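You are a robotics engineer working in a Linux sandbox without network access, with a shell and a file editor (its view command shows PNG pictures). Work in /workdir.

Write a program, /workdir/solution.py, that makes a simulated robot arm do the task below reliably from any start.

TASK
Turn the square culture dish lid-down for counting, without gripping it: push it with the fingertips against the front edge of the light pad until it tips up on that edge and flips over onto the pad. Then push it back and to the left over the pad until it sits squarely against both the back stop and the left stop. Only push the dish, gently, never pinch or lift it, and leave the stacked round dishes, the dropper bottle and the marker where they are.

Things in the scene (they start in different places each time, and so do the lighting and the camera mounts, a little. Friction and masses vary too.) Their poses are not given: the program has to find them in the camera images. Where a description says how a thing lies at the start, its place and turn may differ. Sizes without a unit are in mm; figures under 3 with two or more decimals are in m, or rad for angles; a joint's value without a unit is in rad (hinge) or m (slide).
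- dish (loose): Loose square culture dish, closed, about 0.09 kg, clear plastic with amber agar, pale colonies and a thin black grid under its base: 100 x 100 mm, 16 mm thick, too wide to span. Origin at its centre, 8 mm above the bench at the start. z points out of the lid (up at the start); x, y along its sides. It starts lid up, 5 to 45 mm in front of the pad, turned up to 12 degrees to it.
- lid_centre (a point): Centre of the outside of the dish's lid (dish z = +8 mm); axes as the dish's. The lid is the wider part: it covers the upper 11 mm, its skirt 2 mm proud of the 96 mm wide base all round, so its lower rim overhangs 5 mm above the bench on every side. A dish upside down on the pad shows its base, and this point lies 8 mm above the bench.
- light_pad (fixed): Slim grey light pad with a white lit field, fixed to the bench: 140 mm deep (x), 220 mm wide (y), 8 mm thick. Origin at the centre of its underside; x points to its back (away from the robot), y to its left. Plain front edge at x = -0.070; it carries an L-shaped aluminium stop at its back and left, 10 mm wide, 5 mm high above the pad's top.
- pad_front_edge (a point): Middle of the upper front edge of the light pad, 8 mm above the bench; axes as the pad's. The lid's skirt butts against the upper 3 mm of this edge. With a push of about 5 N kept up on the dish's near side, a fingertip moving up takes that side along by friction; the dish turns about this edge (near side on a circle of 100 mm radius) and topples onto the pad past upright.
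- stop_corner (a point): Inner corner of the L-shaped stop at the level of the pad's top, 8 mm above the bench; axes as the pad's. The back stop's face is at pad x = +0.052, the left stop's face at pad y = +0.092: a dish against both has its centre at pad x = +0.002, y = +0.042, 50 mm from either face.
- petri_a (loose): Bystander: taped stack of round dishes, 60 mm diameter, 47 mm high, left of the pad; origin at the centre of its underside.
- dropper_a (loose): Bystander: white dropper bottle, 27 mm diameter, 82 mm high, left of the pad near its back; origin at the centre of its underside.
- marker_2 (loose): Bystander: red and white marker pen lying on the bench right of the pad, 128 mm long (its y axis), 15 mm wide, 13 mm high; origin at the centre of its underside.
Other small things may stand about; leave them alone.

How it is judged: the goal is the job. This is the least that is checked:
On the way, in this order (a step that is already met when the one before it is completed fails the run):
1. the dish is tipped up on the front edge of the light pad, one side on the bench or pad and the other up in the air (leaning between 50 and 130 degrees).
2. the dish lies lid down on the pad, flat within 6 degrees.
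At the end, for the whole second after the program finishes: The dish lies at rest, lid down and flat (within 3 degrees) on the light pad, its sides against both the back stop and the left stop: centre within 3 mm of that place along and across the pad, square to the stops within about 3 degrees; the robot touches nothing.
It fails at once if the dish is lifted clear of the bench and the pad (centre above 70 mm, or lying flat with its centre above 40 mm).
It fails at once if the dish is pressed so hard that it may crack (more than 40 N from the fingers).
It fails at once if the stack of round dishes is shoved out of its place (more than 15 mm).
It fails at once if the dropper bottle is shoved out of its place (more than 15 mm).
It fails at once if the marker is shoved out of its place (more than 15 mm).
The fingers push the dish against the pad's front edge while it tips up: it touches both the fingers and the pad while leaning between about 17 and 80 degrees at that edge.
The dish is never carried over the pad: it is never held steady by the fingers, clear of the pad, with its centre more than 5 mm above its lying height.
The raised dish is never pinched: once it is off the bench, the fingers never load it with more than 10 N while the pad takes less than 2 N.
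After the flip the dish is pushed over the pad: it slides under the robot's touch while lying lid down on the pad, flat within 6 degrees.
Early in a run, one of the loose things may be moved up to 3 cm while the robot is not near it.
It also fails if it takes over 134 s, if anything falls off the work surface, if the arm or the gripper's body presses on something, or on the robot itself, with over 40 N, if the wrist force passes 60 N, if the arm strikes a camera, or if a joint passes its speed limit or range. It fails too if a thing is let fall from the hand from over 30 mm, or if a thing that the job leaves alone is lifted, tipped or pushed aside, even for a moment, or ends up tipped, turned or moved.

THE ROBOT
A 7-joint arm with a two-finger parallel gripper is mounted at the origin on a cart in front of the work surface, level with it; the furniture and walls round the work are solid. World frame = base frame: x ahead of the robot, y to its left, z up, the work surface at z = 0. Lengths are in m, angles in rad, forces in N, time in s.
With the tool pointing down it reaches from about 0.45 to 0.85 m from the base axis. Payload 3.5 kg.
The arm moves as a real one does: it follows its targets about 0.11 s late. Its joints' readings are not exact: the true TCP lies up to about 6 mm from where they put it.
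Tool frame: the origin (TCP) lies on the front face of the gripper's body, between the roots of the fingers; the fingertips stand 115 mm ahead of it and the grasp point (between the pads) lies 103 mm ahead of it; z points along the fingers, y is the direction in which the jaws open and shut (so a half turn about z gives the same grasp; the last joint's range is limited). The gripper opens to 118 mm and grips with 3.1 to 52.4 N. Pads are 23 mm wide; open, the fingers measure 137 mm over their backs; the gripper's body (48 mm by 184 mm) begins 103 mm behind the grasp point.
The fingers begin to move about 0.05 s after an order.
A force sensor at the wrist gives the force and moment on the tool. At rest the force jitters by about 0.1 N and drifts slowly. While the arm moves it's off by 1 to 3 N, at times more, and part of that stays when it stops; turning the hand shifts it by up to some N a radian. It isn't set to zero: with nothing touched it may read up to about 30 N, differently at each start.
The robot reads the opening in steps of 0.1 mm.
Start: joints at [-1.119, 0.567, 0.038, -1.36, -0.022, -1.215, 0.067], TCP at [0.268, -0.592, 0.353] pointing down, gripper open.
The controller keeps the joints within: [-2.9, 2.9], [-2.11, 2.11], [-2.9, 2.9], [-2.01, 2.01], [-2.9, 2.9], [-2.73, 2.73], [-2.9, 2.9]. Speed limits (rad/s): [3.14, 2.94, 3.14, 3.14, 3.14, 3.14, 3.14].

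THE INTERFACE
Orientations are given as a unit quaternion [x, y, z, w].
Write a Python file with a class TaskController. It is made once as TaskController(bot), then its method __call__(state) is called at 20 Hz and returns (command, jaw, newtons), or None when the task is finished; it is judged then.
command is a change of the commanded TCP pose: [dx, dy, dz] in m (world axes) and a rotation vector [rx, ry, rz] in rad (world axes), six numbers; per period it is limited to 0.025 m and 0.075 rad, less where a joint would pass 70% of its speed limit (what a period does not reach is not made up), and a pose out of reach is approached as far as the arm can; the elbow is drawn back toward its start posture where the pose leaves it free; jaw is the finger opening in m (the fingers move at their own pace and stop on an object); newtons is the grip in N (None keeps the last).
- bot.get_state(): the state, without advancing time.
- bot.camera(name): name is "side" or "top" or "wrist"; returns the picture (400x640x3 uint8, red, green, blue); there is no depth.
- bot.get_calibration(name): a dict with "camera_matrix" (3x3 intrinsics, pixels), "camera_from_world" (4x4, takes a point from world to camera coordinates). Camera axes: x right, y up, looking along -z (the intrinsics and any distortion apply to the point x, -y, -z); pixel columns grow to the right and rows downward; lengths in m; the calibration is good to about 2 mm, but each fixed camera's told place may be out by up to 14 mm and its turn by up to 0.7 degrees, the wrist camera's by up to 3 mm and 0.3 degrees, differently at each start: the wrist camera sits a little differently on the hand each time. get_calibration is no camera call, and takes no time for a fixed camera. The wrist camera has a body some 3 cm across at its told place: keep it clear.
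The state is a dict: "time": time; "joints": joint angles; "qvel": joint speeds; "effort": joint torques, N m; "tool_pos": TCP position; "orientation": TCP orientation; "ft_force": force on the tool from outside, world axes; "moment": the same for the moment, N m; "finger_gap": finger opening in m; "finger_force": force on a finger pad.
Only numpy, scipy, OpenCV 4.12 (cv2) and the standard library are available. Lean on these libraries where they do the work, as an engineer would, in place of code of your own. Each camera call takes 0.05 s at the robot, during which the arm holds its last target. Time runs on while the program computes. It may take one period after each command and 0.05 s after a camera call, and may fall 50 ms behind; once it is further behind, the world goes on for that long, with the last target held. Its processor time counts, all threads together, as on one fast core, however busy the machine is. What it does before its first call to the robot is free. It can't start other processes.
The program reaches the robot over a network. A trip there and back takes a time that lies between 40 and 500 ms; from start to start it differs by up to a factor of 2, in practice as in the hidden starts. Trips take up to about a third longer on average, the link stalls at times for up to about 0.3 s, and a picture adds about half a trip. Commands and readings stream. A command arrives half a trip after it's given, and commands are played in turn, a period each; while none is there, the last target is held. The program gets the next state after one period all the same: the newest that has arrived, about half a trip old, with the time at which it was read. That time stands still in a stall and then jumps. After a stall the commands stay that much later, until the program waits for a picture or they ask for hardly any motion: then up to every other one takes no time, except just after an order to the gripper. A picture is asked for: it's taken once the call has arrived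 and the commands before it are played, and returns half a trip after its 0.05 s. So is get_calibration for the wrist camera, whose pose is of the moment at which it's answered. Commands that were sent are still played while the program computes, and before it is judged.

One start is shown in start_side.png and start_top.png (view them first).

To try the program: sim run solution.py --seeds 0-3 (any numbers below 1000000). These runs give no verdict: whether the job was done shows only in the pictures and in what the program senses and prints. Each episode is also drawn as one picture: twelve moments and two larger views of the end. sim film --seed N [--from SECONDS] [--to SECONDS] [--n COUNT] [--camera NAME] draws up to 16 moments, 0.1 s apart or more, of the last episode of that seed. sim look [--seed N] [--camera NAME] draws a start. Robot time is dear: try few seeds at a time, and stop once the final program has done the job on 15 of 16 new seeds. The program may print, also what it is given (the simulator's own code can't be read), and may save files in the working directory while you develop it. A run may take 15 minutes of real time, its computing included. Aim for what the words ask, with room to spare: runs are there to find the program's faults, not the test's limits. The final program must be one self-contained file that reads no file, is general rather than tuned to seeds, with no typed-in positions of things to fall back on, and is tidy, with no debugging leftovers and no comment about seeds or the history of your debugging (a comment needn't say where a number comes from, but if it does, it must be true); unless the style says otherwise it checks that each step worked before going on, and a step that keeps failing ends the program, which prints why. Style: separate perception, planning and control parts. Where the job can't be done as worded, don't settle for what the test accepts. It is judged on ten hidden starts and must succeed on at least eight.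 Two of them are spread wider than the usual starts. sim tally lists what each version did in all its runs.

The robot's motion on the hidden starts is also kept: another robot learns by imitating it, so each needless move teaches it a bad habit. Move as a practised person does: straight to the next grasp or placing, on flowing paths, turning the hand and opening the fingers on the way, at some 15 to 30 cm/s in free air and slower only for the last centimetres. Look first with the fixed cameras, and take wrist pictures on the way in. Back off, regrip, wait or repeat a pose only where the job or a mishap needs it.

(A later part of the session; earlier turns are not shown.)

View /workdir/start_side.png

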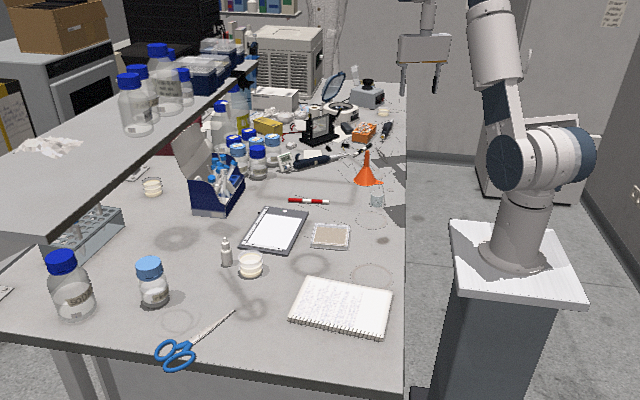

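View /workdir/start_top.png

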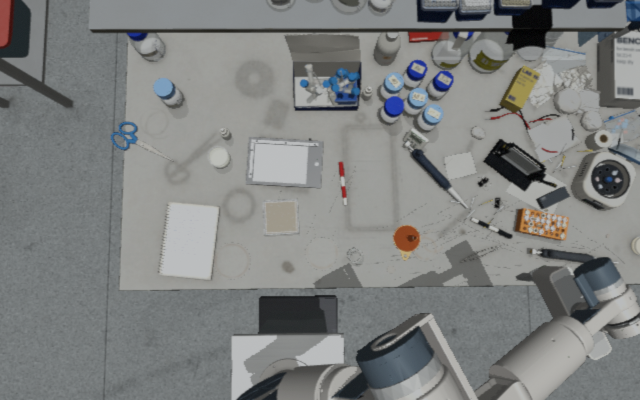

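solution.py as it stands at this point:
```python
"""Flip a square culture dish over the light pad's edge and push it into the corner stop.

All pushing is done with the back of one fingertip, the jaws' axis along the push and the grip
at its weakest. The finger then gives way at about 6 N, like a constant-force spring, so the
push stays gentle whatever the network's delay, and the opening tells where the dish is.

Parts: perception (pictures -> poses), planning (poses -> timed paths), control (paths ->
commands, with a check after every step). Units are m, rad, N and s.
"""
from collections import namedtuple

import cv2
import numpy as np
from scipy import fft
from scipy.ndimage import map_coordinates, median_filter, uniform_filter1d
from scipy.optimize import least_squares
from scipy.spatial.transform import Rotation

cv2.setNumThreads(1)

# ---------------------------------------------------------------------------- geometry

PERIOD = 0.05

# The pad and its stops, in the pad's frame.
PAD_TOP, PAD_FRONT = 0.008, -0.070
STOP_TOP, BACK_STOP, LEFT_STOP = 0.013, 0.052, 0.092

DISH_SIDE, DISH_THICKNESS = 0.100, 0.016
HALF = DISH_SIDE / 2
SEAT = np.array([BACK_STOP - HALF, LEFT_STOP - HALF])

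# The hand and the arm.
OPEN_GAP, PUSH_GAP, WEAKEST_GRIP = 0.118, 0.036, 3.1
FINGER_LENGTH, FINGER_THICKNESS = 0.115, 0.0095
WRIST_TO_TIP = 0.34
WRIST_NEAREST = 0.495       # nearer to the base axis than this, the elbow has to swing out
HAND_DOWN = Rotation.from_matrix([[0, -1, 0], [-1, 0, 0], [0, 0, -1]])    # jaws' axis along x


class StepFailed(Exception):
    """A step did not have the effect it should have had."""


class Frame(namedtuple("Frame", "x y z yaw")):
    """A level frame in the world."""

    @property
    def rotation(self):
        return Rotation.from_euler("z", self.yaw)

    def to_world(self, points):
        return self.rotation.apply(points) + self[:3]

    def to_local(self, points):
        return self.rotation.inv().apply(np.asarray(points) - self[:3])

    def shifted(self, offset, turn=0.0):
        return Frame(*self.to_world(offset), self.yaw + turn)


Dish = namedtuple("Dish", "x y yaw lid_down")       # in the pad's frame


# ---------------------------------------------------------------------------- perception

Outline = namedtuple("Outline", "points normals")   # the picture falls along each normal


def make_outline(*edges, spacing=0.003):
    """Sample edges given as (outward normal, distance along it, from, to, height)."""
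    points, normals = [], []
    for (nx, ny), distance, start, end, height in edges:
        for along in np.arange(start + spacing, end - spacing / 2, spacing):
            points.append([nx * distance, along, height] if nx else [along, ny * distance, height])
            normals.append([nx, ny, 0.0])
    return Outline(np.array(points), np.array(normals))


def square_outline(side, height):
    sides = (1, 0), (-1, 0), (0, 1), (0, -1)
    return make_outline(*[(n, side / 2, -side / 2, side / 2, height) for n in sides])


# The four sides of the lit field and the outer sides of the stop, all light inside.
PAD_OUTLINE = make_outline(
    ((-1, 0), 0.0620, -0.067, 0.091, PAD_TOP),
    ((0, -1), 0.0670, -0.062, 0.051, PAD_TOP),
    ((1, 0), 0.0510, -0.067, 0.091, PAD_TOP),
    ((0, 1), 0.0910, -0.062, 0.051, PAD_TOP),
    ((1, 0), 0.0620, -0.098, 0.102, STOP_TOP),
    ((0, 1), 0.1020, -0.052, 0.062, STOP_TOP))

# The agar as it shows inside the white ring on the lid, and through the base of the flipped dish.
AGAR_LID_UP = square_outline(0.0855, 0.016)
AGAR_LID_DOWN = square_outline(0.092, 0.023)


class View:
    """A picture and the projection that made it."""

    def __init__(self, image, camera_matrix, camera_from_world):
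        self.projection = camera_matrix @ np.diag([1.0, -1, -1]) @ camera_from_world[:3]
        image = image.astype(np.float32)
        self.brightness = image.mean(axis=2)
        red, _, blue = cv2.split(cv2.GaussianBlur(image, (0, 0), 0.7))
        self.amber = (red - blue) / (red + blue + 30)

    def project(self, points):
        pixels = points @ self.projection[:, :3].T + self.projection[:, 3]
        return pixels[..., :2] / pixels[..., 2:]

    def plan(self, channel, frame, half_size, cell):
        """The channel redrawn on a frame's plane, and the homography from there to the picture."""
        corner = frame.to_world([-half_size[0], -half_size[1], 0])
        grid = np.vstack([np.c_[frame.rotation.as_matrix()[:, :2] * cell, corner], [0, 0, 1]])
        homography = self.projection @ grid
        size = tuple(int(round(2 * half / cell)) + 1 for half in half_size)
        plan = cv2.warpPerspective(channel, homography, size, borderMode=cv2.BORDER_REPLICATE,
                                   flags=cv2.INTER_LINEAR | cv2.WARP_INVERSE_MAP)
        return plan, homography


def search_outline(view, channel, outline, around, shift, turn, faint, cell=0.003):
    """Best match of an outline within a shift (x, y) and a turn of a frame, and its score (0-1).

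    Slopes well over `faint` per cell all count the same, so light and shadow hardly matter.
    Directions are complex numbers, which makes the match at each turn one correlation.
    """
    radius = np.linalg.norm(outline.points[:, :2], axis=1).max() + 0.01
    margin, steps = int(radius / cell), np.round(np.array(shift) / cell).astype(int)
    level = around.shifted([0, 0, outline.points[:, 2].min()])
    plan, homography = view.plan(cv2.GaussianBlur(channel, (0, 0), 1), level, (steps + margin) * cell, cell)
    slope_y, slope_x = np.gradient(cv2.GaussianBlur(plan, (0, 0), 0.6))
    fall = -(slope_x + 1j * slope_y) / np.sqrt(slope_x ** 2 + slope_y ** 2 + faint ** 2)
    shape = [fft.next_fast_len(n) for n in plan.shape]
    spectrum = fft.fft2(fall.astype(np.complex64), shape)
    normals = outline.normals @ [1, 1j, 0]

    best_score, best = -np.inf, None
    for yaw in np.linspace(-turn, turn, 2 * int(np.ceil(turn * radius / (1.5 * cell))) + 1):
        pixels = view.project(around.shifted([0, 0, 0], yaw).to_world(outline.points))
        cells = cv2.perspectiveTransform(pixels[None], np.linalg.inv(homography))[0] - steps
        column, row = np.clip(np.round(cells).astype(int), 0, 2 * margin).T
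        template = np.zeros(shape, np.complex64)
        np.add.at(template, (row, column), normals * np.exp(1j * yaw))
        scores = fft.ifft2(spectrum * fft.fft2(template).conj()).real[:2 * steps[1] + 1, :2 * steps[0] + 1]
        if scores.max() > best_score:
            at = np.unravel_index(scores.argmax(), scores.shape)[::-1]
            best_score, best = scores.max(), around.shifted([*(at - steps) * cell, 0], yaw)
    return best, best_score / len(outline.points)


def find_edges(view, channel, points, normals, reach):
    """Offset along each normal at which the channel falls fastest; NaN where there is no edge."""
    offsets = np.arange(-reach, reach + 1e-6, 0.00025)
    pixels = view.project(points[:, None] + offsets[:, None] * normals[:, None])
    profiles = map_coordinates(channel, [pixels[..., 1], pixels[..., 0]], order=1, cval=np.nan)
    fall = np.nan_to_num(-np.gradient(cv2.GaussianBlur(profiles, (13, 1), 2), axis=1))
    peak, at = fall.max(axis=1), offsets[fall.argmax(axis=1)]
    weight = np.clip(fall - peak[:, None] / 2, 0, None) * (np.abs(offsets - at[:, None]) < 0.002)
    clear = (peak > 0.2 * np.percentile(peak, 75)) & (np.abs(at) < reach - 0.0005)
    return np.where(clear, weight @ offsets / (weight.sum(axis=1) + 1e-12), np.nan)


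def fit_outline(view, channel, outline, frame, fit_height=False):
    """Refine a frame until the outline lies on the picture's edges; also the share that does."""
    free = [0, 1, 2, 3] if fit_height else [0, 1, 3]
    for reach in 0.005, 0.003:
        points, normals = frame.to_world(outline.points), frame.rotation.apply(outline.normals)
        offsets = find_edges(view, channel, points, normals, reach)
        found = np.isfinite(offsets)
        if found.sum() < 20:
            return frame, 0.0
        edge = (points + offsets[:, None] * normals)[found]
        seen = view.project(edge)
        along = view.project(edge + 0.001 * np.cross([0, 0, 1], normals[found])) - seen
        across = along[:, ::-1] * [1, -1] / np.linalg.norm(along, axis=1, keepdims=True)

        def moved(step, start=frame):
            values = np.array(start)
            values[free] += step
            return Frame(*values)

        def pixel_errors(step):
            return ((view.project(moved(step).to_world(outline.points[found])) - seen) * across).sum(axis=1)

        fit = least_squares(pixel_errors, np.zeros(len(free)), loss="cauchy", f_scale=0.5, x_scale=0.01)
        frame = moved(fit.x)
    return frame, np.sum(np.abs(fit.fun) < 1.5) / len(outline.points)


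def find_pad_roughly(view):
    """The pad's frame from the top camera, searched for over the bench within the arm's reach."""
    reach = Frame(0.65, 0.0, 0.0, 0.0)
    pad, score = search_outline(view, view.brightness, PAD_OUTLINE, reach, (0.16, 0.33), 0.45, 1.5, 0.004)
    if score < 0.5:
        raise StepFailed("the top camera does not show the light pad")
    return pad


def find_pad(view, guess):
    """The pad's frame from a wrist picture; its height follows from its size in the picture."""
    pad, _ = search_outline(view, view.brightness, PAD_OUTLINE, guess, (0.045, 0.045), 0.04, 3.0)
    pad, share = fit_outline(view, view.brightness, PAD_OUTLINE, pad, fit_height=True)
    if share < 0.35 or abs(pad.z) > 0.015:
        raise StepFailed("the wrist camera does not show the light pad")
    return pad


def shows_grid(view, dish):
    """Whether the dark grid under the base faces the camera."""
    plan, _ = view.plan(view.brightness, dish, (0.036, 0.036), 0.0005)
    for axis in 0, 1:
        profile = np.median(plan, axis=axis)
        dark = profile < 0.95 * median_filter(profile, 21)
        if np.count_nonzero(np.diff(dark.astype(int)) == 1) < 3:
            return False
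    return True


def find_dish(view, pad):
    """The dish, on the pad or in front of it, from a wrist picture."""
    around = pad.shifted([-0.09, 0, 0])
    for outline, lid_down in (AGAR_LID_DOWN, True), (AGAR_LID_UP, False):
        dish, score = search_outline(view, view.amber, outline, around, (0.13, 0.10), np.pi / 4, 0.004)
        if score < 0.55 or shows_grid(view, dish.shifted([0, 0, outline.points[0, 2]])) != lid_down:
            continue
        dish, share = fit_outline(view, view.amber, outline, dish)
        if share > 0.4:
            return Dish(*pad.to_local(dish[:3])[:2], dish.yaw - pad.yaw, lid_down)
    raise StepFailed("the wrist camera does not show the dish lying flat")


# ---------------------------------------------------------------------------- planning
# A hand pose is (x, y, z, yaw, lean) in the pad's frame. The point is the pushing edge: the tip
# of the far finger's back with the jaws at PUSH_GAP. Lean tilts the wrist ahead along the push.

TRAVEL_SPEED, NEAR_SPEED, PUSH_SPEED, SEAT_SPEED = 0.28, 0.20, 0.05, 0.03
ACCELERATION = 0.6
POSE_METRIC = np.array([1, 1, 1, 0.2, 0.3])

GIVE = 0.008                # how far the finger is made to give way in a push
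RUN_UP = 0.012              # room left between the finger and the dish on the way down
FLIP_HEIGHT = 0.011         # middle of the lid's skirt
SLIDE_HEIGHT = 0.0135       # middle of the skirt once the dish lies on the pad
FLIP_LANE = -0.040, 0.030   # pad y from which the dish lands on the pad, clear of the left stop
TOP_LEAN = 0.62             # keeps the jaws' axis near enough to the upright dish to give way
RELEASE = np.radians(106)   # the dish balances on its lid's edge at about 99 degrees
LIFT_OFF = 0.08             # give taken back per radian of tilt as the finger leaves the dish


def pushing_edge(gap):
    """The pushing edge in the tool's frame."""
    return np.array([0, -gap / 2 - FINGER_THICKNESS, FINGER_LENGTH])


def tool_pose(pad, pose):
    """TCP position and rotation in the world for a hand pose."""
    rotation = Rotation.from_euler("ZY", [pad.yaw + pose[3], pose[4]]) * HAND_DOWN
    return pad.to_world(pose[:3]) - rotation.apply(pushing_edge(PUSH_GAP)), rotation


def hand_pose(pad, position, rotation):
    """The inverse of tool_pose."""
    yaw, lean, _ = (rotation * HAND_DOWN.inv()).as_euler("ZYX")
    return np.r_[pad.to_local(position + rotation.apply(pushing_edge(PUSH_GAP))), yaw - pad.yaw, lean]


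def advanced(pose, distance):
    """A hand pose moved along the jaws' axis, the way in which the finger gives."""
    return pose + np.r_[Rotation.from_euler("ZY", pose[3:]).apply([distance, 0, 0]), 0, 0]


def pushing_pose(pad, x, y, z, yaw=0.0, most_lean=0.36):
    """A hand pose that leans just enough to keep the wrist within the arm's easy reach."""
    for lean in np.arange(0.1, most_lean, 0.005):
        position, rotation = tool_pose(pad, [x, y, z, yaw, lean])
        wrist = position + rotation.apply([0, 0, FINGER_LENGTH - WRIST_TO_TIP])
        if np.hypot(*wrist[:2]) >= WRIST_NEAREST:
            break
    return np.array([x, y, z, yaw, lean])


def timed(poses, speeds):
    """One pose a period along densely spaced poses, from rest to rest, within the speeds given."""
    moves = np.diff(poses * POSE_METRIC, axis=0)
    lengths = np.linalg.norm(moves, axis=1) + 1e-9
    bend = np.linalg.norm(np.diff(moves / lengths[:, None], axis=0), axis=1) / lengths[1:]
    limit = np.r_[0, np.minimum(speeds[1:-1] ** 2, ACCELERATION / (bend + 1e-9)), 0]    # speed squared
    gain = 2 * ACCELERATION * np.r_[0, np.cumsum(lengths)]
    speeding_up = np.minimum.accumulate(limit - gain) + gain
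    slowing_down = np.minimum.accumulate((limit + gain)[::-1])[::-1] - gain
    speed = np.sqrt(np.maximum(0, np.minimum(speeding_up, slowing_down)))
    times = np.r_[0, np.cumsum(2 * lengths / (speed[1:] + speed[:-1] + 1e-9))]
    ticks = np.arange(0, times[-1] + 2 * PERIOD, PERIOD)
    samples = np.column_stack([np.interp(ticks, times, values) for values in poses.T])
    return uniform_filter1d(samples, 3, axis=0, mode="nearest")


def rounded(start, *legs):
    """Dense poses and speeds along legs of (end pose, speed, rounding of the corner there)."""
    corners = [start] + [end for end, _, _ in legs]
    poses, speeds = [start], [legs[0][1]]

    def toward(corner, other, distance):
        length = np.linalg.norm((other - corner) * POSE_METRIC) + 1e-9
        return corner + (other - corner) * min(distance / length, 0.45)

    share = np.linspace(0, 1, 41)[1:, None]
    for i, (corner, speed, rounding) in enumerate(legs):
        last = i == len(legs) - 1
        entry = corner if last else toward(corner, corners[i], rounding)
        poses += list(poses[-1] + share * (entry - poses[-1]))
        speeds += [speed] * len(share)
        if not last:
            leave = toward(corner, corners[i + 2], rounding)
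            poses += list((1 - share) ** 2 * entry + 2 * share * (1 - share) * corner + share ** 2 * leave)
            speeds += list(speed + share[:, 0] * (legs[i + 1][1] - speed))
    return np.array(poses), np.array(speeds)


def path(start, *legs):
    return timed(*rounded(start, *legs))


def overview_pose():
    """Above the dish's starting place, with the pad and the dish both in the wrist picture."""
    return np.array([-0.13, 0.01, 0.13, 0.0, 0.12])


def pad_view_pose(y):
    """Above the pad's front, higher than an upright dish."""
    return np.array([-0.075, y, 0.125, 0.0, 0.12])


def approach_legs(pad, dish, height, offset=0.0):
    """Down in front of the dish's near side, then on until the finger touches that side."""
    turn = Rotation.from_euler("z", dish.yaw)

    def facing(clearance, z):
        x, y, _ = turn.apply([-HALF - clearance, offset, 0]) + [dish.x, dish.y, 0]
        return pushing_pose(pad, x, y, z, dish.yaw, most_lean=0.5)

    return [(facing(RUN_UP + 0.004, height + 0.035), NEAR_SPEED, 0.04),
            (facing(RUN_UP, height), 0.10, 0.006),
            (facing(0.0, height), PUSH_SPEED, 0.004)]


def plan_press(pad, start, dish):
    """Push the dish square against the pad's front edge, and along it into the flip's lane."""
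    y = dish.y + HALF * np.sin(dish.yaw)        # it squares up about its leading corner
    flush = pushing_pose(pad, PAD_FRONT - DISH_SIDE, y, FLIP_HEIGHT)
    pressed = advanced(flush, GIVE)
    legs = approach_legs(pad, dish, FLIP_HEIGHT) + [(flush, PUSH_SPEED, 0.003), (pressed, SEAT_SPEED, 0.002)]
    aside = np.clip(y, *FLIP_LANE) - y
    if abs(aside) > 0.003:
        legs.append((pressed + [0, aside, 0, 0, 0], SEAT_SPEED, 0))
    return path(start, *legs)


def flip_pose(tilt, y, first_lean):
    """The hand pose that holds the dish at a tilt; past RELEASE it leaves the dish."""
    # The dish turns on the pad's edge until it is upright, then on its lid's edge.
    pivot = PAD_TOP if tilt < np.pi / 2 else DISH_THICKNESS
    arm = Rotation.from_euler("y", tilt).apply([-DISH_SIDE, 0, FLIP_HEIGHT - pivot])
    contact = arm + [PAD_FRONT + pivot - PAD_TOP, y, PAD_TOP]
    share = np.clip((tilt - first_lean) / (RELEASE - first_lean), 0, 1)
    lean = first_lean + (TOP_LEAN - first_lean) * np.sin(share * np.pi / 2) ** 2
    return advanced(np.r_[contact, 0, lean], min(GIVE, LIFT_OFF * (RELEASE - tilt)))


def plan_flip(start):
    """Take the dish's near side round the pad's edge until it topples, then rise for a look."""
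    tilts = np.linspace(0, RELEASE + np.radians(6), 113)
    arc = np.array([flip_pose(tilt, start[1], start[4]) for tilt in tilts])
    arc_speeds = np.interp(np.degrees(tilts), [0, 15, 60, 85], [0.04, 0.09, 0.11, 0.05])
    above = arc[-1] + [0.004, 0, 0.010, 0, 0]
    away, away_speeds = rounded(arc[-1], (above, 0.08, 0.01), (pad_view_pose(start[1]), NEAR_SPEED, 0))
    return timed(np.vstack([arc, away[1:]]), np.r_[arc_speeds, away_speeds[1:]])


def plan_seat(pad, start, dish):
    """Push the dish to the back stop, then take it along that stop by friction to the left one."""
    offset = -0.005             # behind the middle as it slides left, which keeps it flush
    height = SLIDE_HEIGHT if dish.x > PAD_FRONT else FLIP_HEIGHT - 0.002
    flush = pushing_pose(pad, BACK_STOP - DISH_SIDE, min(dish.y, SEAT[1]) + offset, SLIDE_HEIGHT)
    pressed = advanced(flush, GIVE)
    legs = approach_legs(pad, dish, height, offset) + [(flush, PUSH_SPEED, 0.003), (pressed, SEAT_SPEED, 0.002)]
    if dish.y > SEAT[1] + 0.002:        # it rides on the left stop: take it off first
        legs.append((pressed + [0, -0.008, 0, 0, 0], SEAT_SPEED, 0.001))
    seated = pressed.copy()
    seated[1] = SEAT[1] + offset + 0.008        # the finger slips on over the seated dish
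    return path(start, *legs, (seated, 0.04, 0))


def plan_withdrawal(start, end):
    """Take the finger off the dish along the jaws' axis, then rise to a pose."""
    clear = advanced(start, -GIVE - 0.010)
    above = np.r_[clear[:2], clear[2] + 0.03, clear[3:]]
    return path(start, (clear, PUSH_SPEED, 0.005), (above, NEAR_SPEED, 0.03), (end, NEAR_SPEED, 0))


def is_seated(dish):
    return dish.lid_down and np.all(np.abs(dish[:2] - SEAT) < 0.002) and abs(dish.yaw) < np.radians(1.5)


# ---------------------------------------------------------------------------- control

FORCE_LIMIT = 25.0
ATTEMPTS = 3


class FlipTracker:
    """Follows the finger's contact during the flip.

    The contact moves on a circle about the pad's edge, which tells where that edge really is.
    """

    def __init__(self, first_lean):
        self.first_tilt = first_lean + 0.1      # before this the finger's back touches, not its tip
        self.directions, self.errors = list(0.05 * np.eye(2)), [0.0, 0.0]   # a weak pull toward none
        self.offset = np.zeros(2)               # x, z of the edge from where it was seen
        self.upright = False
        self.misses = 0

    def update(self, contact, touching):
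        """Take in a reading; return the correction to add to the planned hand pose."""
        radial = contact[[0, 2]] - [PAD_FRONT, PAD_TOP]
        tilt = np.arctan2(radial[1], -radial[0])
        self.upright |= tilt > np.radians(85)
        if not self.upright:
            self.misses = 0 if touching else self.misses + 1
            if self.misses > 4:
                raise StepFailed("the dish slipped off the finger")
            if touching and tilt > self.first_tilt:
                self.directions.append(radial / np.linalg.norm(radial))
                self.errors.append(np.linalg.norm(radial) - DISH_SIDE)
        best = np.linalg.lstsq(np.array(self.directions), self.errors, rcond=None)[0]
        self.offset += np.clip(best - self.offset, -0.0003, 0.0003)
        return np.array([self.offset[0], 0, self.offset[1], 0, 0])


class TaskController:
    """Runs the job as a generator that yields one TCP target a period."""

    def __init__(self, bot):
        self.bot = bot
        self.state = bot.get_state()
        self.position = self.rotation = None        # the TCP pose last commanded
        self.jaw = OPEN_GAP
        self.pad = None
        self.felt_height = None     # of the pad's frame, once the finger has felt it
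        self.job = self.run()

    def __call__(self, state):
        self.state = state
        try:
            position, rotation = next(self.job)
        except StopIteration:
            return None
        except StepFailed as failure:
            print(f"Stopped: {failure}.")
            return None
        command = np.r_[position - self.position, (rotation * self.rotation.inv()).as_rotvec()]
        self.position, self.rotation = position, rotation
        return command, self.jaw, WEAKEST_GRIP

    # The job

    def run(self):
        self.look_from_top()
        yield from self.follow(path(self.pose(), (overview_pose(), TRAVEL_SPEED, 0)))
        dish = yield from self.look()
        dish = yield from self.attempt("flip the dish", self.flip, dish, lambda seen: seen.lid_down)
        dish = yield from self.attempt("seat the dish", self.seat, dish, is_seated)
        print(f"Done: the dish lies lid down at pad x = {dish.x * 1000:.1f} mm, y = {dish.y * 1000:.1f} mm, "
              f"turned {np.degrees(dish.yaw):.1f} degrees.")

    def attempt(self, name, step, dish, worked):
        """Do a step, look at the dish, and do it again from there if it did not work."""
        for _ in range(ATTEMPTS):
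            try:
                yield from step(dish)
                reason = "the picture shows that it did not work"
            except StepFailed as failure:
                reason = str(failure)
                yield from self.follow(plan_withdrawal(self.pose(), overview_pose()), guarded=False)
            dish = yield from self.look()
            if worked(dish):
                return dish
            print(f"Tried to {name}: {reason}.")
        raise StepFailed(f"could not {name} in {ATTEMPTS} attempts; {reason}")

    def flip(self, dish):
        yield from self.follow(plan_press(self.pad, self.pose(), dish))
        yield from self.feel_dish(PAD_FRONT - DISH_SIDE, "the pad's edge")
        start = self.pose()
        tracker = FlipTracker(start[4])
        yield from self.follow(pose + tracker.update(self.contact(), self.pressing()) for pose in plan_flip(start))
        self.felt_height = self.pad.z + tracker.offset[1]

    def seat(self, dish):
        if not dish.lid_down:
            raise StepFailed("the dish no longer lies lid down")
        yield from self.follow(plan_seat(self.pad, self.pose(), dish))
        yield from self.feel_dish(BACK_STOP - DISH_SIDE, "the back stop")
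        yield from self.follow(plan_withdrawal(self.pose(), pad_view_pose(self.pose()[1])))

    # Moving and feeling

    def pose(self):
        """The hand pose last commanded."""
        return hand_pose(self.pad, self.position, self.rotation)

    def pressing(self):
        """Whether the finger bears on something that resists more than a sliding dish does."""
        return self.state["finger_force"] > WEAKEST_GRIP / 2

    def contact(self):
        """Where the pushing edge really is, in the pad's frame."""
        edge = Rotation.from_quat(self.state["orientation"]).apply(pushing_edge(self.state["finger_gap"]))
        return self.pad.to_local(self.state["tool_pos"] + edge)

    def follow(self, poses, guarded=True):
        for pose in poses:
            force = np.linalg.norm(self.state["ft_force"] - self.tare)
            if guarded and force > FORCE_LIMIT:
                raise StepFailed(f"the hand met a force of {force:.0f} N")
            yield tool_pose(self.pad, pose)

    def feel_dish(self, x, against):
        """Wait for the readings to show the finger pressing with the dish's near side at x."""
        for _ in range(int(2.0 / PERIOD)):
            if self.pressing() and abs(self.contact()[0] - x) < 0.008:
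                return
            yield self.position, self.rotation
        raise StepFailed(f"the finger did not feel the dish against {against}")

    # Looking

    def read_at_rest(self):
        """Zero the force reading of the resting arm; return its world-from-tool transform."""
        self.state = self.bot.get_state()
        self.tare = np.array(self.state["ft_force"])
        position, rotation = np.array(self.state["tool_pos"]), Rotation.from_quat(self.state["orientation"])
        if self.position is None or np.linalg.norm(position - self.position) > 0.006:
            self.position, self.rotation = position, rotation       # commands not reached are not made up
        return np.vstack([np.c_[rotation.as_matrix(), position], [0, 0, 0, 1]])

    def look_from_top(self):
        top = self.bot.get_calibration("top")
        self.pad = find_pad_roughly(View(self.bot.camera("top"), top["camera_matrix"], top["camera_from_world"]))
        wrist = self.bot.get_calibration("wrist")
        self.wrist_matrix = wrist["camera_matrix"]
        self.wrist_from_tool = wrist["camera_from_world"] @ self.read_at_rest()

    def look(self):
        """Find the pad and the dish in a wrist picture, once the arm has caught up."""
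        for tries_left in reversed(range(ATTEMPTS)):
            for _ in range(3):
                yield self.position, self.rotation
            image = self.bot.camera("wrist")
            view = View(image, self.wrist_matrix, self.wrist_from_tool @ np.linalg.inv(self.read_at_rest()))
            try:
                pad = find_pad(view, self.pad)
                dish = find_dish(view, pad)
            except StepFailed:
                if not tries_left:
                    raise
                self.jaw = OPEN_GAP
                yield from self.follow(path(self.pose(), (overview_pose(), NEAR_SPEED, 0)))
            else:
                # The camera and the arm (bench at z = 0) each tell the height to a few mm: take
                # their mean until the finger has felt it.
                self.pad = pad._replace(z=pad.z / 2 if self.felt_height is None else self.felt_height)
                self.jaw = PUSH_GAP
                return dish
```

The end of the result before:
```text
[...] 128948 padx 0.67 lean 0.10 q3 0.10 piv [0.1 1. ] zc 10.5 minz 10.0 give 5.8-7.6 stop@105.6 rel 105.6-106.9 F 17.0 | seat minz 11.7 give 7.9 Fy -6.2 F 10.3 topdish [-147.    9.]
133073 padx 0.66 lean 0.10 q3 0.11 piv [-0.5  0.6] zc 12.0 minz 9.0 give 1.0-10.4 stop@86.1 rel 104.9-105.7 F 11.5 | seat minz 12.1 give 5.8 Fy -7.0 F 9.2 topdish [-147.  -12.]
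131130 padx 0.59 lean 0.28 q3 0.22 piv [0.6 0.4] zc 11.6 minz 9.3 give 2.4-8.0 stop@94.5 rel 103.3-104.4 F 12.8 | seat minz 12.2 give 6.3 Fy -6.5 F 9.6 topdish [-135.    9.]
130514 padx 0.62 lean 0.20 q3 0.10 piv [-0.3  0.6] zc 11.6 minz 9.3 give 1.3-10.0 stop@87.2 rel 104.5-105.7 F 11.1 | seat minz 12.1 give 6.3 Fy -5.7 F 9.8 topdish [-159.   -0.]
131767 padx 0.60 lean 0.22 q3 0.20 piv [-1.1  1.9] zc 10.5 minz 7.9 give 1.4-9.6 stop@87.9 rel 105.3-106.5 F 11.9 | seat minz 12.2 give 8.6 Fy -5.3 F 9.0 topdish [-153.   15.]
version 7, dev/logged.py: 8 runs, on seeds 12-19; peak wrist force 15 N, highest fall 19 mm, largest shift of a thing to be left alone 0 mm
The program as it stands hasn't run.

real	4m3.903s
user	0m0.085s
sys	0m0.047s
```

```bash
cd /workdir; cat > dev/ov.py <<'E'
import pickle,sys,time
sys.path.insert(0,'.')
from solution import *
import solution as S
np.set_printoptions(precision=1,suppress=True,linewidth=200)
ims=[]
for k in sys.argv[1:]:
    d=pickle.load(open(f'data/r_{k}.pkl','rb')); pad=find_pad_roughly(View(d['pics'][0][1],d['top']['camera_matrix'],d['top']['camera_from_world']))
    print([round(p[2]['time'],2) for p in d['pics']],[ (round(a['time'],2),round(b['time'],2),b['tag']) for a,b in zip(d['log'],d['log'][1:]) if b['time']-a['time']>.4])
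    for _,im,st in d['pics'][1:]:
        T=np.eye(4); T[:3,:3]=Rotation.from_quat(st['orientation']).as_matrix(); T[:3,3]=st['tool_pos']; t=time.process_time()
        v=View(im,d['K'],d['mount']@np.linalg.inv(T)); pad=find_pad(v,pad); di=find_dish(v,pad); print(np.array(pad)*1e3,np.array(di)*1e3,time.process_time()-t)
        o=cv2.resize(im[:380,:420,::-1],None,fx=1.8,fy=1.8,interpolation=cv2.INTER_CUBIC).copy()
        for p in v.project(pad.to_world(PAD_OUTLINE.points)): cv2.circle(o,tuple(np.round((p+.5)*1.8-.5).astype(int).tolist()),1,(0,0,255),-1)
        ims.append(o)
    if len(ims)>=4: cv2.imwrite('a.png',np.vstack([np.hstack(ims[:2]),np.hstack(ims[2:4])]))
E
python3 dev/ov.py 128948 131130
```

View /workdir/a.png

```text
[0.44, 4.25, 12.33, 17.21, 21.65] [(0.0, 0.91, 'follow'), (3.7, 4.46, 'attempt/flip/follow'), (11.82, 12.53, 'attempt/seat/follow'), (16.62, 17.27, 'attempt/seat/follow')]
[669.7 -58.8  -1.8 141.2] [-147.5    7.1   87.6    0. ] 0.12617805300000007
[668.  -60.6  -1.5 138.5] [ -13.4   15.8   15.  1000. ] 0.0698978910000001
[669.  -59.8  -1.1 141.9] [   1.5   41.6   -0.  1000. ] 0.056332296999999976
[669.1 -59.7  -1.1 142. ] [   1.5   40.5   -0.7 1000. ] 0.07219996799999984
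[0.62, 8.26, 16.09, 21.14] [(0.0, 4.34, 'follow'), (7.53, 8.38, 'attempt/flip/follow'), (15.42, 16.21, 'attempt/seat/follow')]
[ 589.6   42.4   -0.7 -172. ] [-137.4    7.9   31.9    0. ] 0.08947134999999973
[ 588.3   41.6   -0.8 -171.4] [ -11.2    9.7   -9.8 1000. ] 0.05260452999999998
[ 589.6   41.3    0.2 -170.3] [   1.6   41.7   -1.3 1000. ] 0.05136413299999987
```

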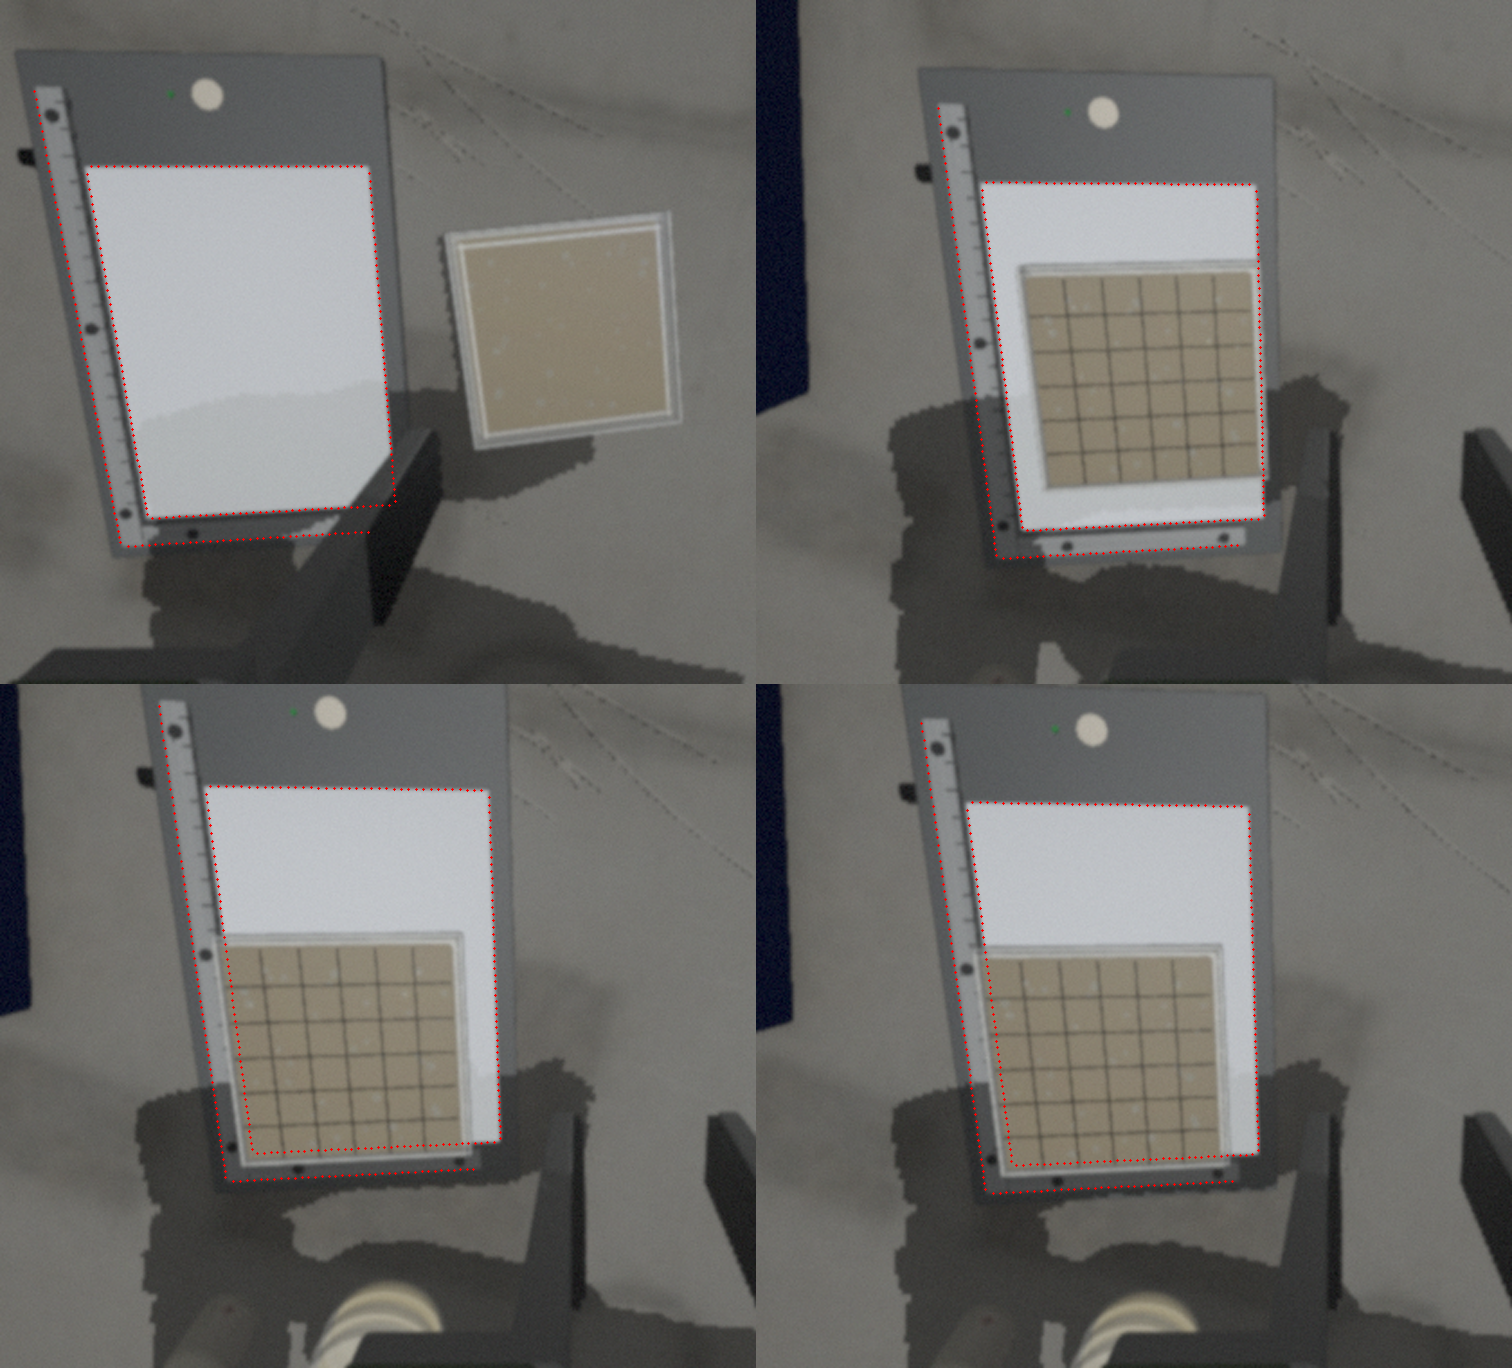

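```bash
cd /workdir; cat > dev/foot.py <<'E'
import pickle,sys,glob
sys.path.insert(0,'.')
from solution import *
T=[]
for fn in sorted(glob.glob('data/r_*'),key=lambda f:pickle.load(open(f,'rb'))['log'][-1]['pad'][1])[:12]:
    d=pickle.load(open(fn,'rb')); im=d['pics'][0][1]; v=View(im,d['top']['camera_matrix'],d['top']['camera_from_world']); p=find_pad_roughly(v)
    o=cv2.resize(im[120:300,210:440,::-1],None,fx=2,fy=2,interpolation=cv2.INTER_CUBIC).copy()
    for l in d['log']:
        r=Rotation.from_quat(l['orientation'])
        for s in (-1,1):
            q=Frame(*l['pad']).to_local(l['tool_pos']+r.apply([0,s*(l['finger_gap']/2+.0095),.115]))
            if q[2]<.06: cv2.circle(o,tuple(((v.project(p.to_world(q))-[210,120])*2).astype(int).tolist()),2,(0,0,255),-1)
    T.append(o)
cv2.imwrite('a.png',np.vstack([np.hstack(T[i:i+4]) for i in (0,4,8)]))
E
python3 dev/foot.py
```

View /workdir/a.png

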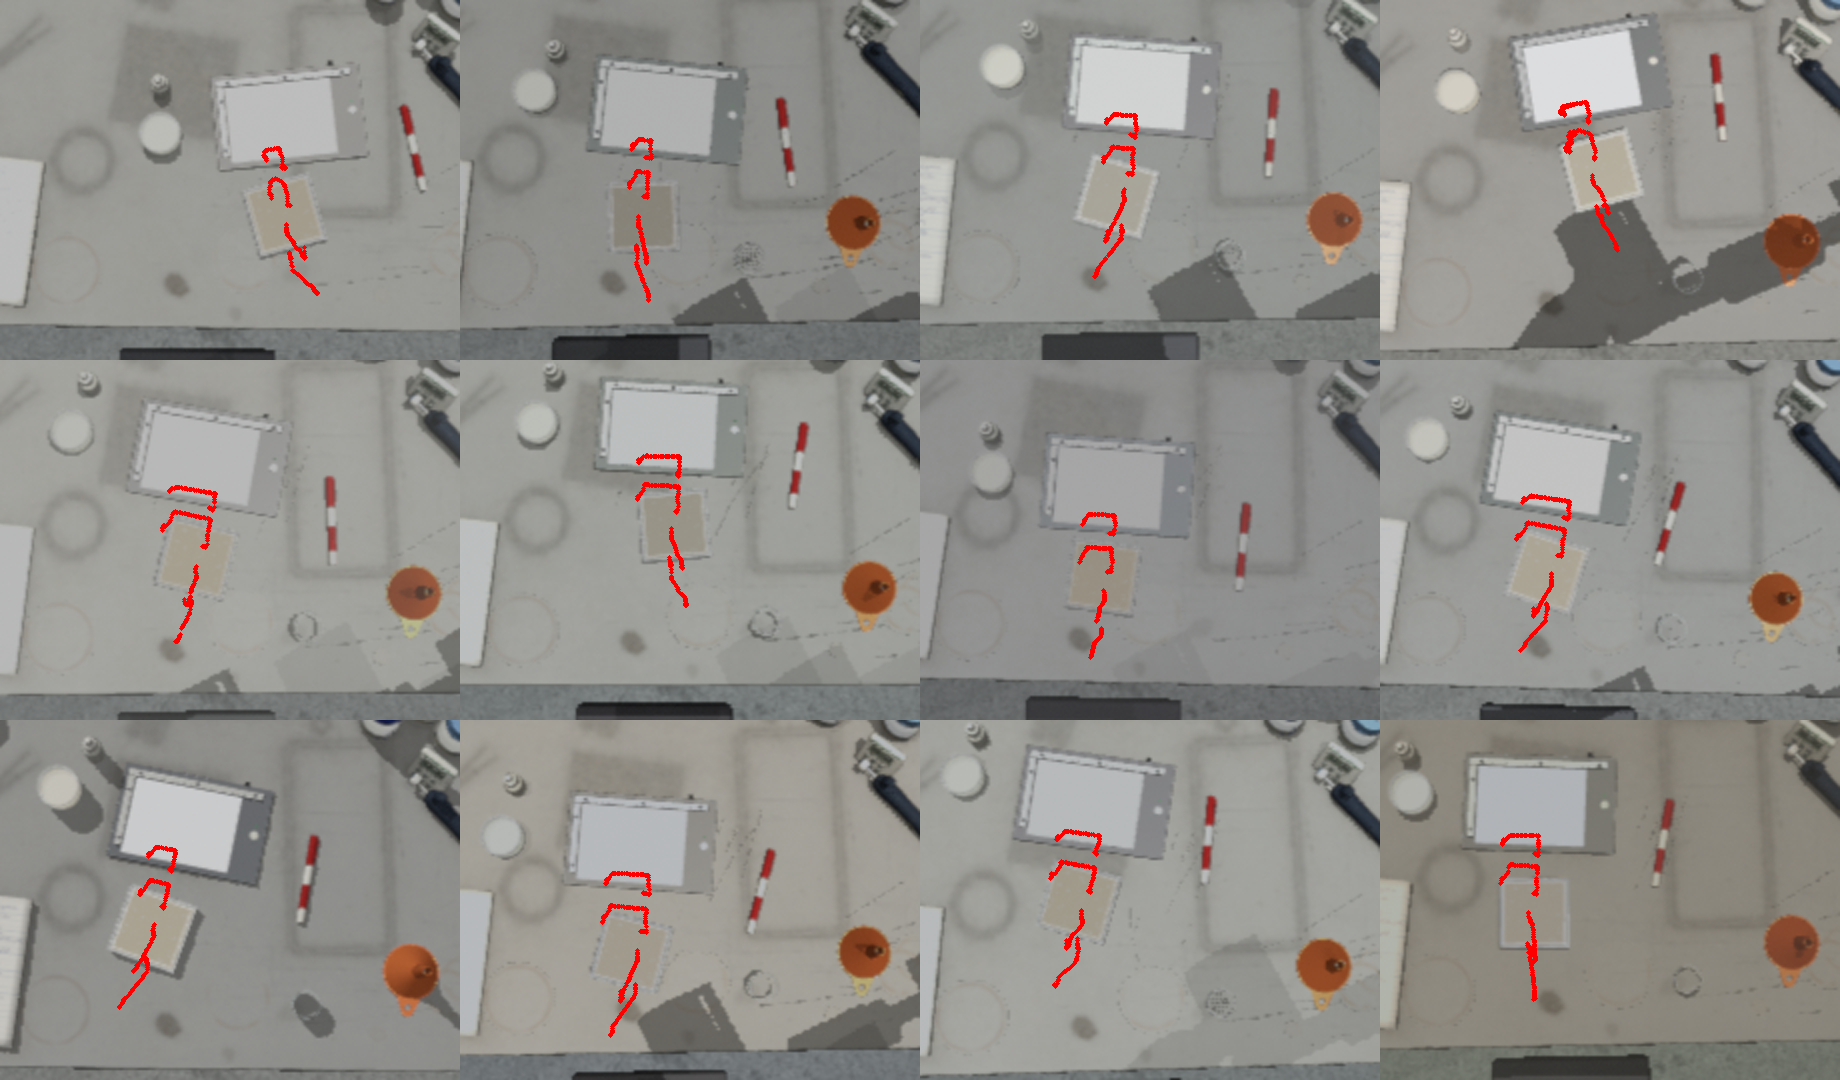

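```bash
cd /workdir; python3 - <<'E'
s=open('solution.py').read()
def rep(a,b):
    global s
    assert s.count(a)==1,a
    s=s.replace(a,b)
rep("def fit_outline(view, channel, outline, frame, fit_height=False):","def fit_outline(view, channel, outline, frame, reaches=(0.005, 0.003), fit_height=False):")
rep("for reach in 0.005, 0.003:","for reach in reaches:")
a=s.index("def find_pad(view"); b=s.index("def shows_grid")
s=s[:a]+'''def find_pad(view, guess, known):
    """The pad's frame from a wrist picture; its height follows from its size in the picture.

    A pad that is known already is only refined, lest the rim of a dish on it pass for the stop.
    """
    if not known:
        guess, _ = search_outline(view, view.brightness, PAD_OUTLINE, guess, (0.045, 0.045), 0.06, 3.0)
        guess, _ = fit_outline(view, view.brightness, PAD_OUTLINE, guess, fit_height=True)
    pad, share = fit_outline(view, view.brightness, PAD_OUTLINE, guess, (0.004, 0.0025), fit_height=True)
    if share < 0.4 or abs(pad.z) > 0.015:
        raise StepFailed("the wrist camera does not show the light pad")
    return pad


'''+s[b:]
rep("pad = find_pad(view, self.pad)","pad = find_pad(view, self.pad, self.pad_known and tries == 0)")
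rep("for tries_left in reversed(range(ATTEMPTS)):","for tries in range(ATTEMPTS):")
rep("""                if not tries_left:
                    raise
                self.jaw = OPEN_GAP
                yield from self.follow(path(self.pose(), (overview_pose(), NEAR_SPEED, 0)))
""","""                if tries == ATTEMPTS - 1:
                    raise
                self.jaw = OPEN_GAP
                yield from self.follow(path(self.pose(), (overview_pose(tries + 1), NEAR_SPEED, 0)))
""")
rep("""                self.jaw = PUSH_GAP
                return dish""","""                self.pad_known, self.jaw = True, PUSH_GAP
                return dish""")
rep("        self.pad = None\n","        self.pad = None\n        self.pad_known = False      # whether the wrist camera has seen it\n")
rep('''def overview_pose():
    """Above the dish's starting place, with the pad and the dish both in the wrist picture."""
    return np.array([-0.13, 0.01, 0.13, 0.0, 0.12])''','''def overview_pose(retry=0):
    """Above the dish's starting place, with the pad in the picture too; a retry sees it from elsewhere."""
    return np.array([-0.13, 0.01 + 0.03 * retry, 0.13 + 0.025 * retry, 0.0, 0.12])''')
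rep("min(dish.y, SEAT[1]) + offset, SLIDE_HEIGHT)","dish.y + offset, SLIDE_HEIGHT)")
rep("""    if dish.y > SEAT[1] + 0.002:        # it rides on the left stop: take it off first
        legs.append((pressed + [0, -0.008, 0, 0, 0], SEAT_SPEED, 0.001))
    seated = pressed.copy()
    seated[1] = SEAT[1] + offset + 0.008        # the finger slips on over the seated dish
    return path(start, *legs, (seated, 0.04, 0))
""","""    to_seat = SEAT[1] - dish.y
    if to_seat < -0.002:        # it rides on the left stop: take it off first
        legs.append((pressed + [0, to_seat - 1.5 * OVERTRAVEL, 0, 0, 0], SEAT_SPEED, 0.001))
    return path(start, *legs, (pressed + [0, to_seat + OVERTRAVEL, 0, 0, 0], SLIDE_SPEED, 0))
""")
rep("TRAVEL_SPEED, NEAR_SPEED, PUSH_SPEED, SEAT_SPEED = 0.28, 0.20, 0.05, 0.03","TRAVEL_SPEED, NEAR_SPEED = 0.28, 0.20\nPUSH_SPEED, SLIDE_SPEED, SEAT_SPEED = 0.05, 0.04, 0.03")
rep("FLIP_HEIGHT = 0.011 ","OVERTRAVEL = 0.008          # how far the finger may slip on once the dish meets the left stop\nFLIP_HEIGHT = 0.011 ")
open('solution.py','w').write(s)
E
cat > dev/replay.py <<'E'
import pickle,sys,glob
sys.path.insert(0,'.')
from solution import *
import solution as S
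np.set_printoptions(precision=1,suppress=True,linewidth=200)
rng=np.random.default_rng(0); sc=[]
so=S.search_outline; fo=S.fit_outline
def so2(*a,**k):
    r=so(*a,**k); sc.append('s%.2f'%r[1]); return r
def fo2(*a,**k):
    r=fo(*a,**k); sc.append('f%.2f'%r[1]); return r
S.search_outline=so2;S.fit_outline=fo2
for fn in sorted(glob.glob('data/r_*')):
    d=pickle.load(open(fn,'rb')); sc.clear(); pad=find_pad_roughly(View(d['pics'][0][1],d['top']['camera_matrix'],d['top']['camera_from_world'])); out=[]
    for n,(_,im,st) in enumerate(d['pics'][1:]):
        T=np.eye(4); T[:3,:3]=Rotation.from_quat(st['orientation']).as_matrix(); T[:3,3]=st['tool_pos']
        v=View(im,d['K'],d['mount']@np.linalg.inv(T)); g=pad._replace(z=0.); sc.append('|')
        pad=find_pad(v,g,n>0); di=find_dish(v,pad); m=len(sc)
        P=[find_pad(v,g.shifted(np.r_[rng.uniform(-1,1,2)*(.0015 if n else .015),0],rng.uniform(-1,1)*(.003 if n else .02)),n>0) for _ in range(4)]; del sc[m:]
        out.append('%.1f'%(np.abs(np.array(P)-pad)[:,:3].max()*1e3))
    print(fn[7:-4],' '.join(sc),'spread',out,np.array(di[:2])*1e3)
E
python3 dev/replay.py
mk(){ cat solution.py dev/tail.py > dev/$1.py; echo -e "$2" >> dev/$1.py; }
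mk va "FLIP_LANE=(-0.04,-0.005)"
mk vb "FLIP_LANE=(0.052,0.06)"
mk vc "_pf=plan_flip;_n=[0]\ndef plan_flip(s):\n    global RELEASE\n    _n[0]+=1; RELEASE=np.radians(88 if _n[0]==1 else 106); return _pf(s)"
mk vd "_pf=plan_flip;_n=[0]\ndef plan_flip(s):\n    _n[0]+=1; p=_pf(s)\n    if _n[0]==1: p[:,0]-=np.clip((np.arange(len(p))-8)*.002,0,.025)\n    return p"
(sim run dev/va.py --seeds 9; sim run dev/vb.py --seeds 0; sim run dev/vc.py --seeds 1; sim run dev/vd.py --seeds 7); python3 dev/summ.py 4; sim tally | tail -5
```

```text
128751 s0.93 | s0.92 f0.90 f0.91 s0.73 s0.98 f1.00 | f1.00 s0.98 f1.00 | f0.78 s0.98 f1.00 spread ['0.0', '0.0', '0.1'] [ 1.6 41.6]
128948 s0.97 | s0.94 f0.92 f0.92 s0.73 s0.98 f1.00 | f0.96 s0.98 f1.00 | f0.78 s0.98 f1.00 | f0.77 s0.98 f1.00 spread ['0.0', '0.0', '0.0', '0.0'] [ 1.5 40.5]
129138 s0.97 | s0.95 f0.93 f0.94 s0.93 s0.98 f1.00 | f1.00 s0.98 f1.00 | f0.79 s0.98 f1.00 spread ['0.0', '0.0', '0.0'] [ 1.6 41.7]
129854 s0.93 | s0.87 f0.85 f0.85 s0.89 s0.97 f1.00 | f1.00 s0.98 f1.00 | f0.78 s0.98 f1.00 spread ['0.0', '0.0', '0.0'] [ 1.6 41.6]
130056 s0.90 | s0.91 f0.88 f0.88 s0.84 s0.99 f1.00 | f1.00 s0.98 f1.00 | f0.78 s0.98 f1.00 spread ['0.0', '0.0', '0.0'] [ 1.6 41.6]
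130514 s0.95 | s0.94 f0.92 f0.92 s0.41 s0.98 f1.00 | f1.00 s0.98 f1.00 | f0.78 s0.98 f1.00 spread ['0.0', '0.0', '0.0'] [ 1.7 41.7]
130628 s0.98 | s0.86 f0.85 f0.85 s0.83 s0.97 f0.75 | f0.96 s0.98 f1.00 | f0.77 s0.98 f1.00 spread ['0.0', '0.0', '0.0'] [ 1.5 41.5]
130914 s0.97 | s0.95 f0.95 f0.95 s0.94 s0.97 f1.00 | f0.94 s0.98 f1.00 | f0.77 s0.98 f1.00 spread ['0.0', '0.1', '0.0'] [ 1.5 41.6]
131130 s0.97 | s0.91 f0.90 f0.91 s0.93 s0.97 f1.00 | f0.97 s0.98 f1.00 | f0.74 s0.98 f1.00 spread ['0.0', '0.0', '0.0'] [ 1.6 41.7]
131469 s0.92 | s0.84 f0.84 f0.85 s0.44 s0.98 f1.00 | f1.00 s0.98 f1.00 | f0.75 s0.98 f1.00 spread ['0.0', '0.0', '0.0'] [ 1.8 41.7]
131621 s0.96 | s0.89 f0.86 f0.86 s0.92 s0.97 f1.00 | f1.00 s0.97 f1.00 | f0.78 s0.98 f1.00 spread ['0.0', '0.0', '0.0'] [ 1.6 41.7]
131767 s0.95 | s0.93 f0.89 f0.89 s0.91 s0.98 f1.00 | f0.92 s0.98 f1.00 | f0.77 s0.98 f1.00 spread ['0.0', '0.0', '0.0'] [ 1.6 41.8]
131827 s0.91 | s0.87 f0.87 f0.87 s0.42 s0.98 f1.00 | f1.00 s0.98 f1.00 | f0.78 s0.98 f1.00 spread ['0.0', '0.0', '0.1'] [ 1.7 41.8]
131891 s0.92 | s0.84 f0.84 f0.85 s0.84 s0.97 f0.92 | f0.98 s0.98 f1.00 | f0.78 s0.98 f1.00 spread ['0.0', '0.0', '0.0'] [ 1.5 41.7]
132401 s0.94 | s0.90 f0.88 f0.88 s0.93 s0.98 f1.00 | f1.00 s0.98 f1.00 | f0.78 s0.98 f1.00 spread ['0.0', '0.0', '0.0'] [ 1.5 41.7]
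133073 s0.93 | s0.87 f0.85 f0.85 s0.68 s0.98 f1.00 | f1.00 s0.98 f1.00 | f0.77 s0.98 f1.00 spread ['0.0', '0.0', '0.0'] [ 1.6 41.7]
133154 s0.97 | s0.93 f0.89 f0.90 s0.90 s0.98 f1.00 | f0.99 s0.98 f1.00 | f0.78 s0.98 f1.00 spread ['0.0', '0.0', '0.0'] [ 1.6 41.6]
133159 s0.91 | s0.86 f0.86 f0.86 s0.94 s0.98 f1.00 | f1.00 s0.98 f1.00 | f0.78 s0.98 f1.00 spread ['0.0', '0.0', '0.0'] [ 1.5 41.6]
seed 9: ran (20.49 s, 0.07 s of it while the program computed)
  peaks (forces smoothed over 0.04 s; joint_speed as a share of its limit): {'wrist_N': 12.24, 'joint_speed': 0.28}
  printed:
    pad [ 586.1 -157.2   -2.5  108.6] dish -145.2 20.6 9.6 False
    pad [ 584.3 -158.6   -1.6  105.5] dish -12.9 -6.7 0.9 True
    pad [ 586.1 -159.1   -1.1  111.1] dish 1.5 41.8 -0.0 True
    Done: the dish lies lid down at pad x = 1.5 mm, y = 41.8 mm, turned -0.0 degrees.
    key 131891 pivot [1.06 0.98]
seed 9 drawn, picture: /workdir/pics/film_35_9.png
1 run
seed 0: ran (21.6 s, 0.38 s of it while the program computed)
  peaks (forces smoothed over 0.04 s; joint_speed as a share of its limit): {'wrist_N': 11.26, 'joint_speed': 0.29}
  printed:
    pad [ 617.    64.8   -0.7 -194.8] dish -142.0 20.1 5.3 False
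    pad [ 6.158e+02  6.410e+01 -1.000e-01 -1.927e+02] dish -12.5 54.5 3.7 True
    pad [ 6.169e+02  6.450e+01 -1.000e-01 -1.937e+02] dish 1.5 41.5 -0.0 True
    Done: the dish lies lid down at pad x = 1.5 mm, y = 41.5 mm, turned -0.0 degrees.
    key 130628 pivot [0.35 0.47]
seed 0 drawn, picture: /workdir/pics/film_36_0.png
1 run
seed 1: ran (27.0 s, 0.51 s of it while the program computed)
  peaks (forces smoothed over 0.04 s; joint_speed as a share of its limit): {'wrist_N': 11.91, 'joint_speed': 0.31}
  printed:
    pad [646.6  39.6  -2.  178.6] dish -157.4 2.2 -2.0 False
    pad [645.4  39.4  -1.2 179.5] dish -139.4 -1.2 3.2 False
    Tried to flip the dish: the picture shows that it did not work.
    pad [644.9  39.4  -1.7 177.9] dish -13.9 5.5 0.5 True
    pad [646.2  37.8  -1.5 178.4] dish 1.5 41.6 -0.0 True
    Done: the dish lies lid down at pad x = 1.5 mm, y = 41.6 mm, turned -0.0 degrees.
    key 130914 pivot [-1.41 -0.12]
seed 1 drawn, picture: /workdir/pics/film_37_1.png
1 run
seed 7: ran (24.89 s, 0.53 s of it while the program computed)
  peaks (forces smoothed over 0.04 s; joint_speed as a share of its limit): {'wrist_N': 13.57, 'joint_speed': 0.29}
  printed:
    pad [ 586.   -77.7   -1.9 -111. ] dish -157.7 18.9 7.4 False
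    pad [ 585.4  -77.7   -1.7 -110.6] dish -122.4 25.9 0.1 False
    Tried to flip the dish: the dish slipped off the finger.
    pad [ 583.6  -77.3   -2.3 -110.2] dish -15.2 25.3 0.0 True
    pad [ 585.1  -79.    -1.4 -109.4] dish 1.6 41.7 -0.0 True
    Done: the dish lies lid down at pad x = 1.6 mm, y = 41.7 mm, turned -0.0 degrees.
    key 129854 pivot [-0.97  0.82]
seed 7 drawn, picture: /workdir/pics/film_38_7.png
1 run
131891 padx 0.59 lean 0.27 q3 0.19 piv [1.2 1. ] zc 11.0 minz 9.3 give 3.4-10.4 stop@93.3 rel 105.2-105.9 F 11.4 | seat minz 11.4 give 6.7 Fy -6.7 F 10.2 topdish [-144.   24.]
130628 padx 0.62 lean 0.16 q3 0.17 piv [0.6 0.6] zc 11.6 minz 9.6 give 1.2-10.0 stop@85.8 rel 103.6-104.6 F 11.6 | seat minz 11.0 give 7.8 Fy -6.6 F 9.4 topdish [-141.   21.]
130914 padx 0.65 lean 0.14 q3 0.10 piv [-1.9  0.6] zc 11.4 minz 9.5 give 2.4-10.8 stop@92.6 rel 104.5-105.1 F 12.1 | seat minz 12.0 give 10.6 Fy -5.9 F 9.4 topdish [-156.    3.]
129854 padx 0.59 lean 0.31 q3 0.15 piv [-0.8  0.9] zc 11.2 minz 9.1 give 5.4-11.5 stop@105.4 rel 105.4-106.4 F 13.2 | seat minz 12.3 give 5.6 Fy -6.3 F 10.4 topdish [-156.   21.]
version 8, dev/va.py: 1 runs, on seeds 9; peak wrist force 12 N, highest fall 17 mm, largest shift of a thing to be left alone 0 mm
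version 9, dev/vb.py: 1 runs, on seeds 0; peak wrist force 11 N, highest fall 12 mm, largest shift of a thing to be left alone 0 mm
version 10, dev/vc.py: 1 runs, on seeds 1; peak wrist force 12 N, highest fall 15 mm, largest shift of a thing to be left alone 0 mm
version 11, dev/vd.py: 1 runs, on seeds 7; peak wrist force 14 N, highest fall 14 mm, largest shift of a thing to be left alone 0 mm
The program as it stands hasn't run.
```

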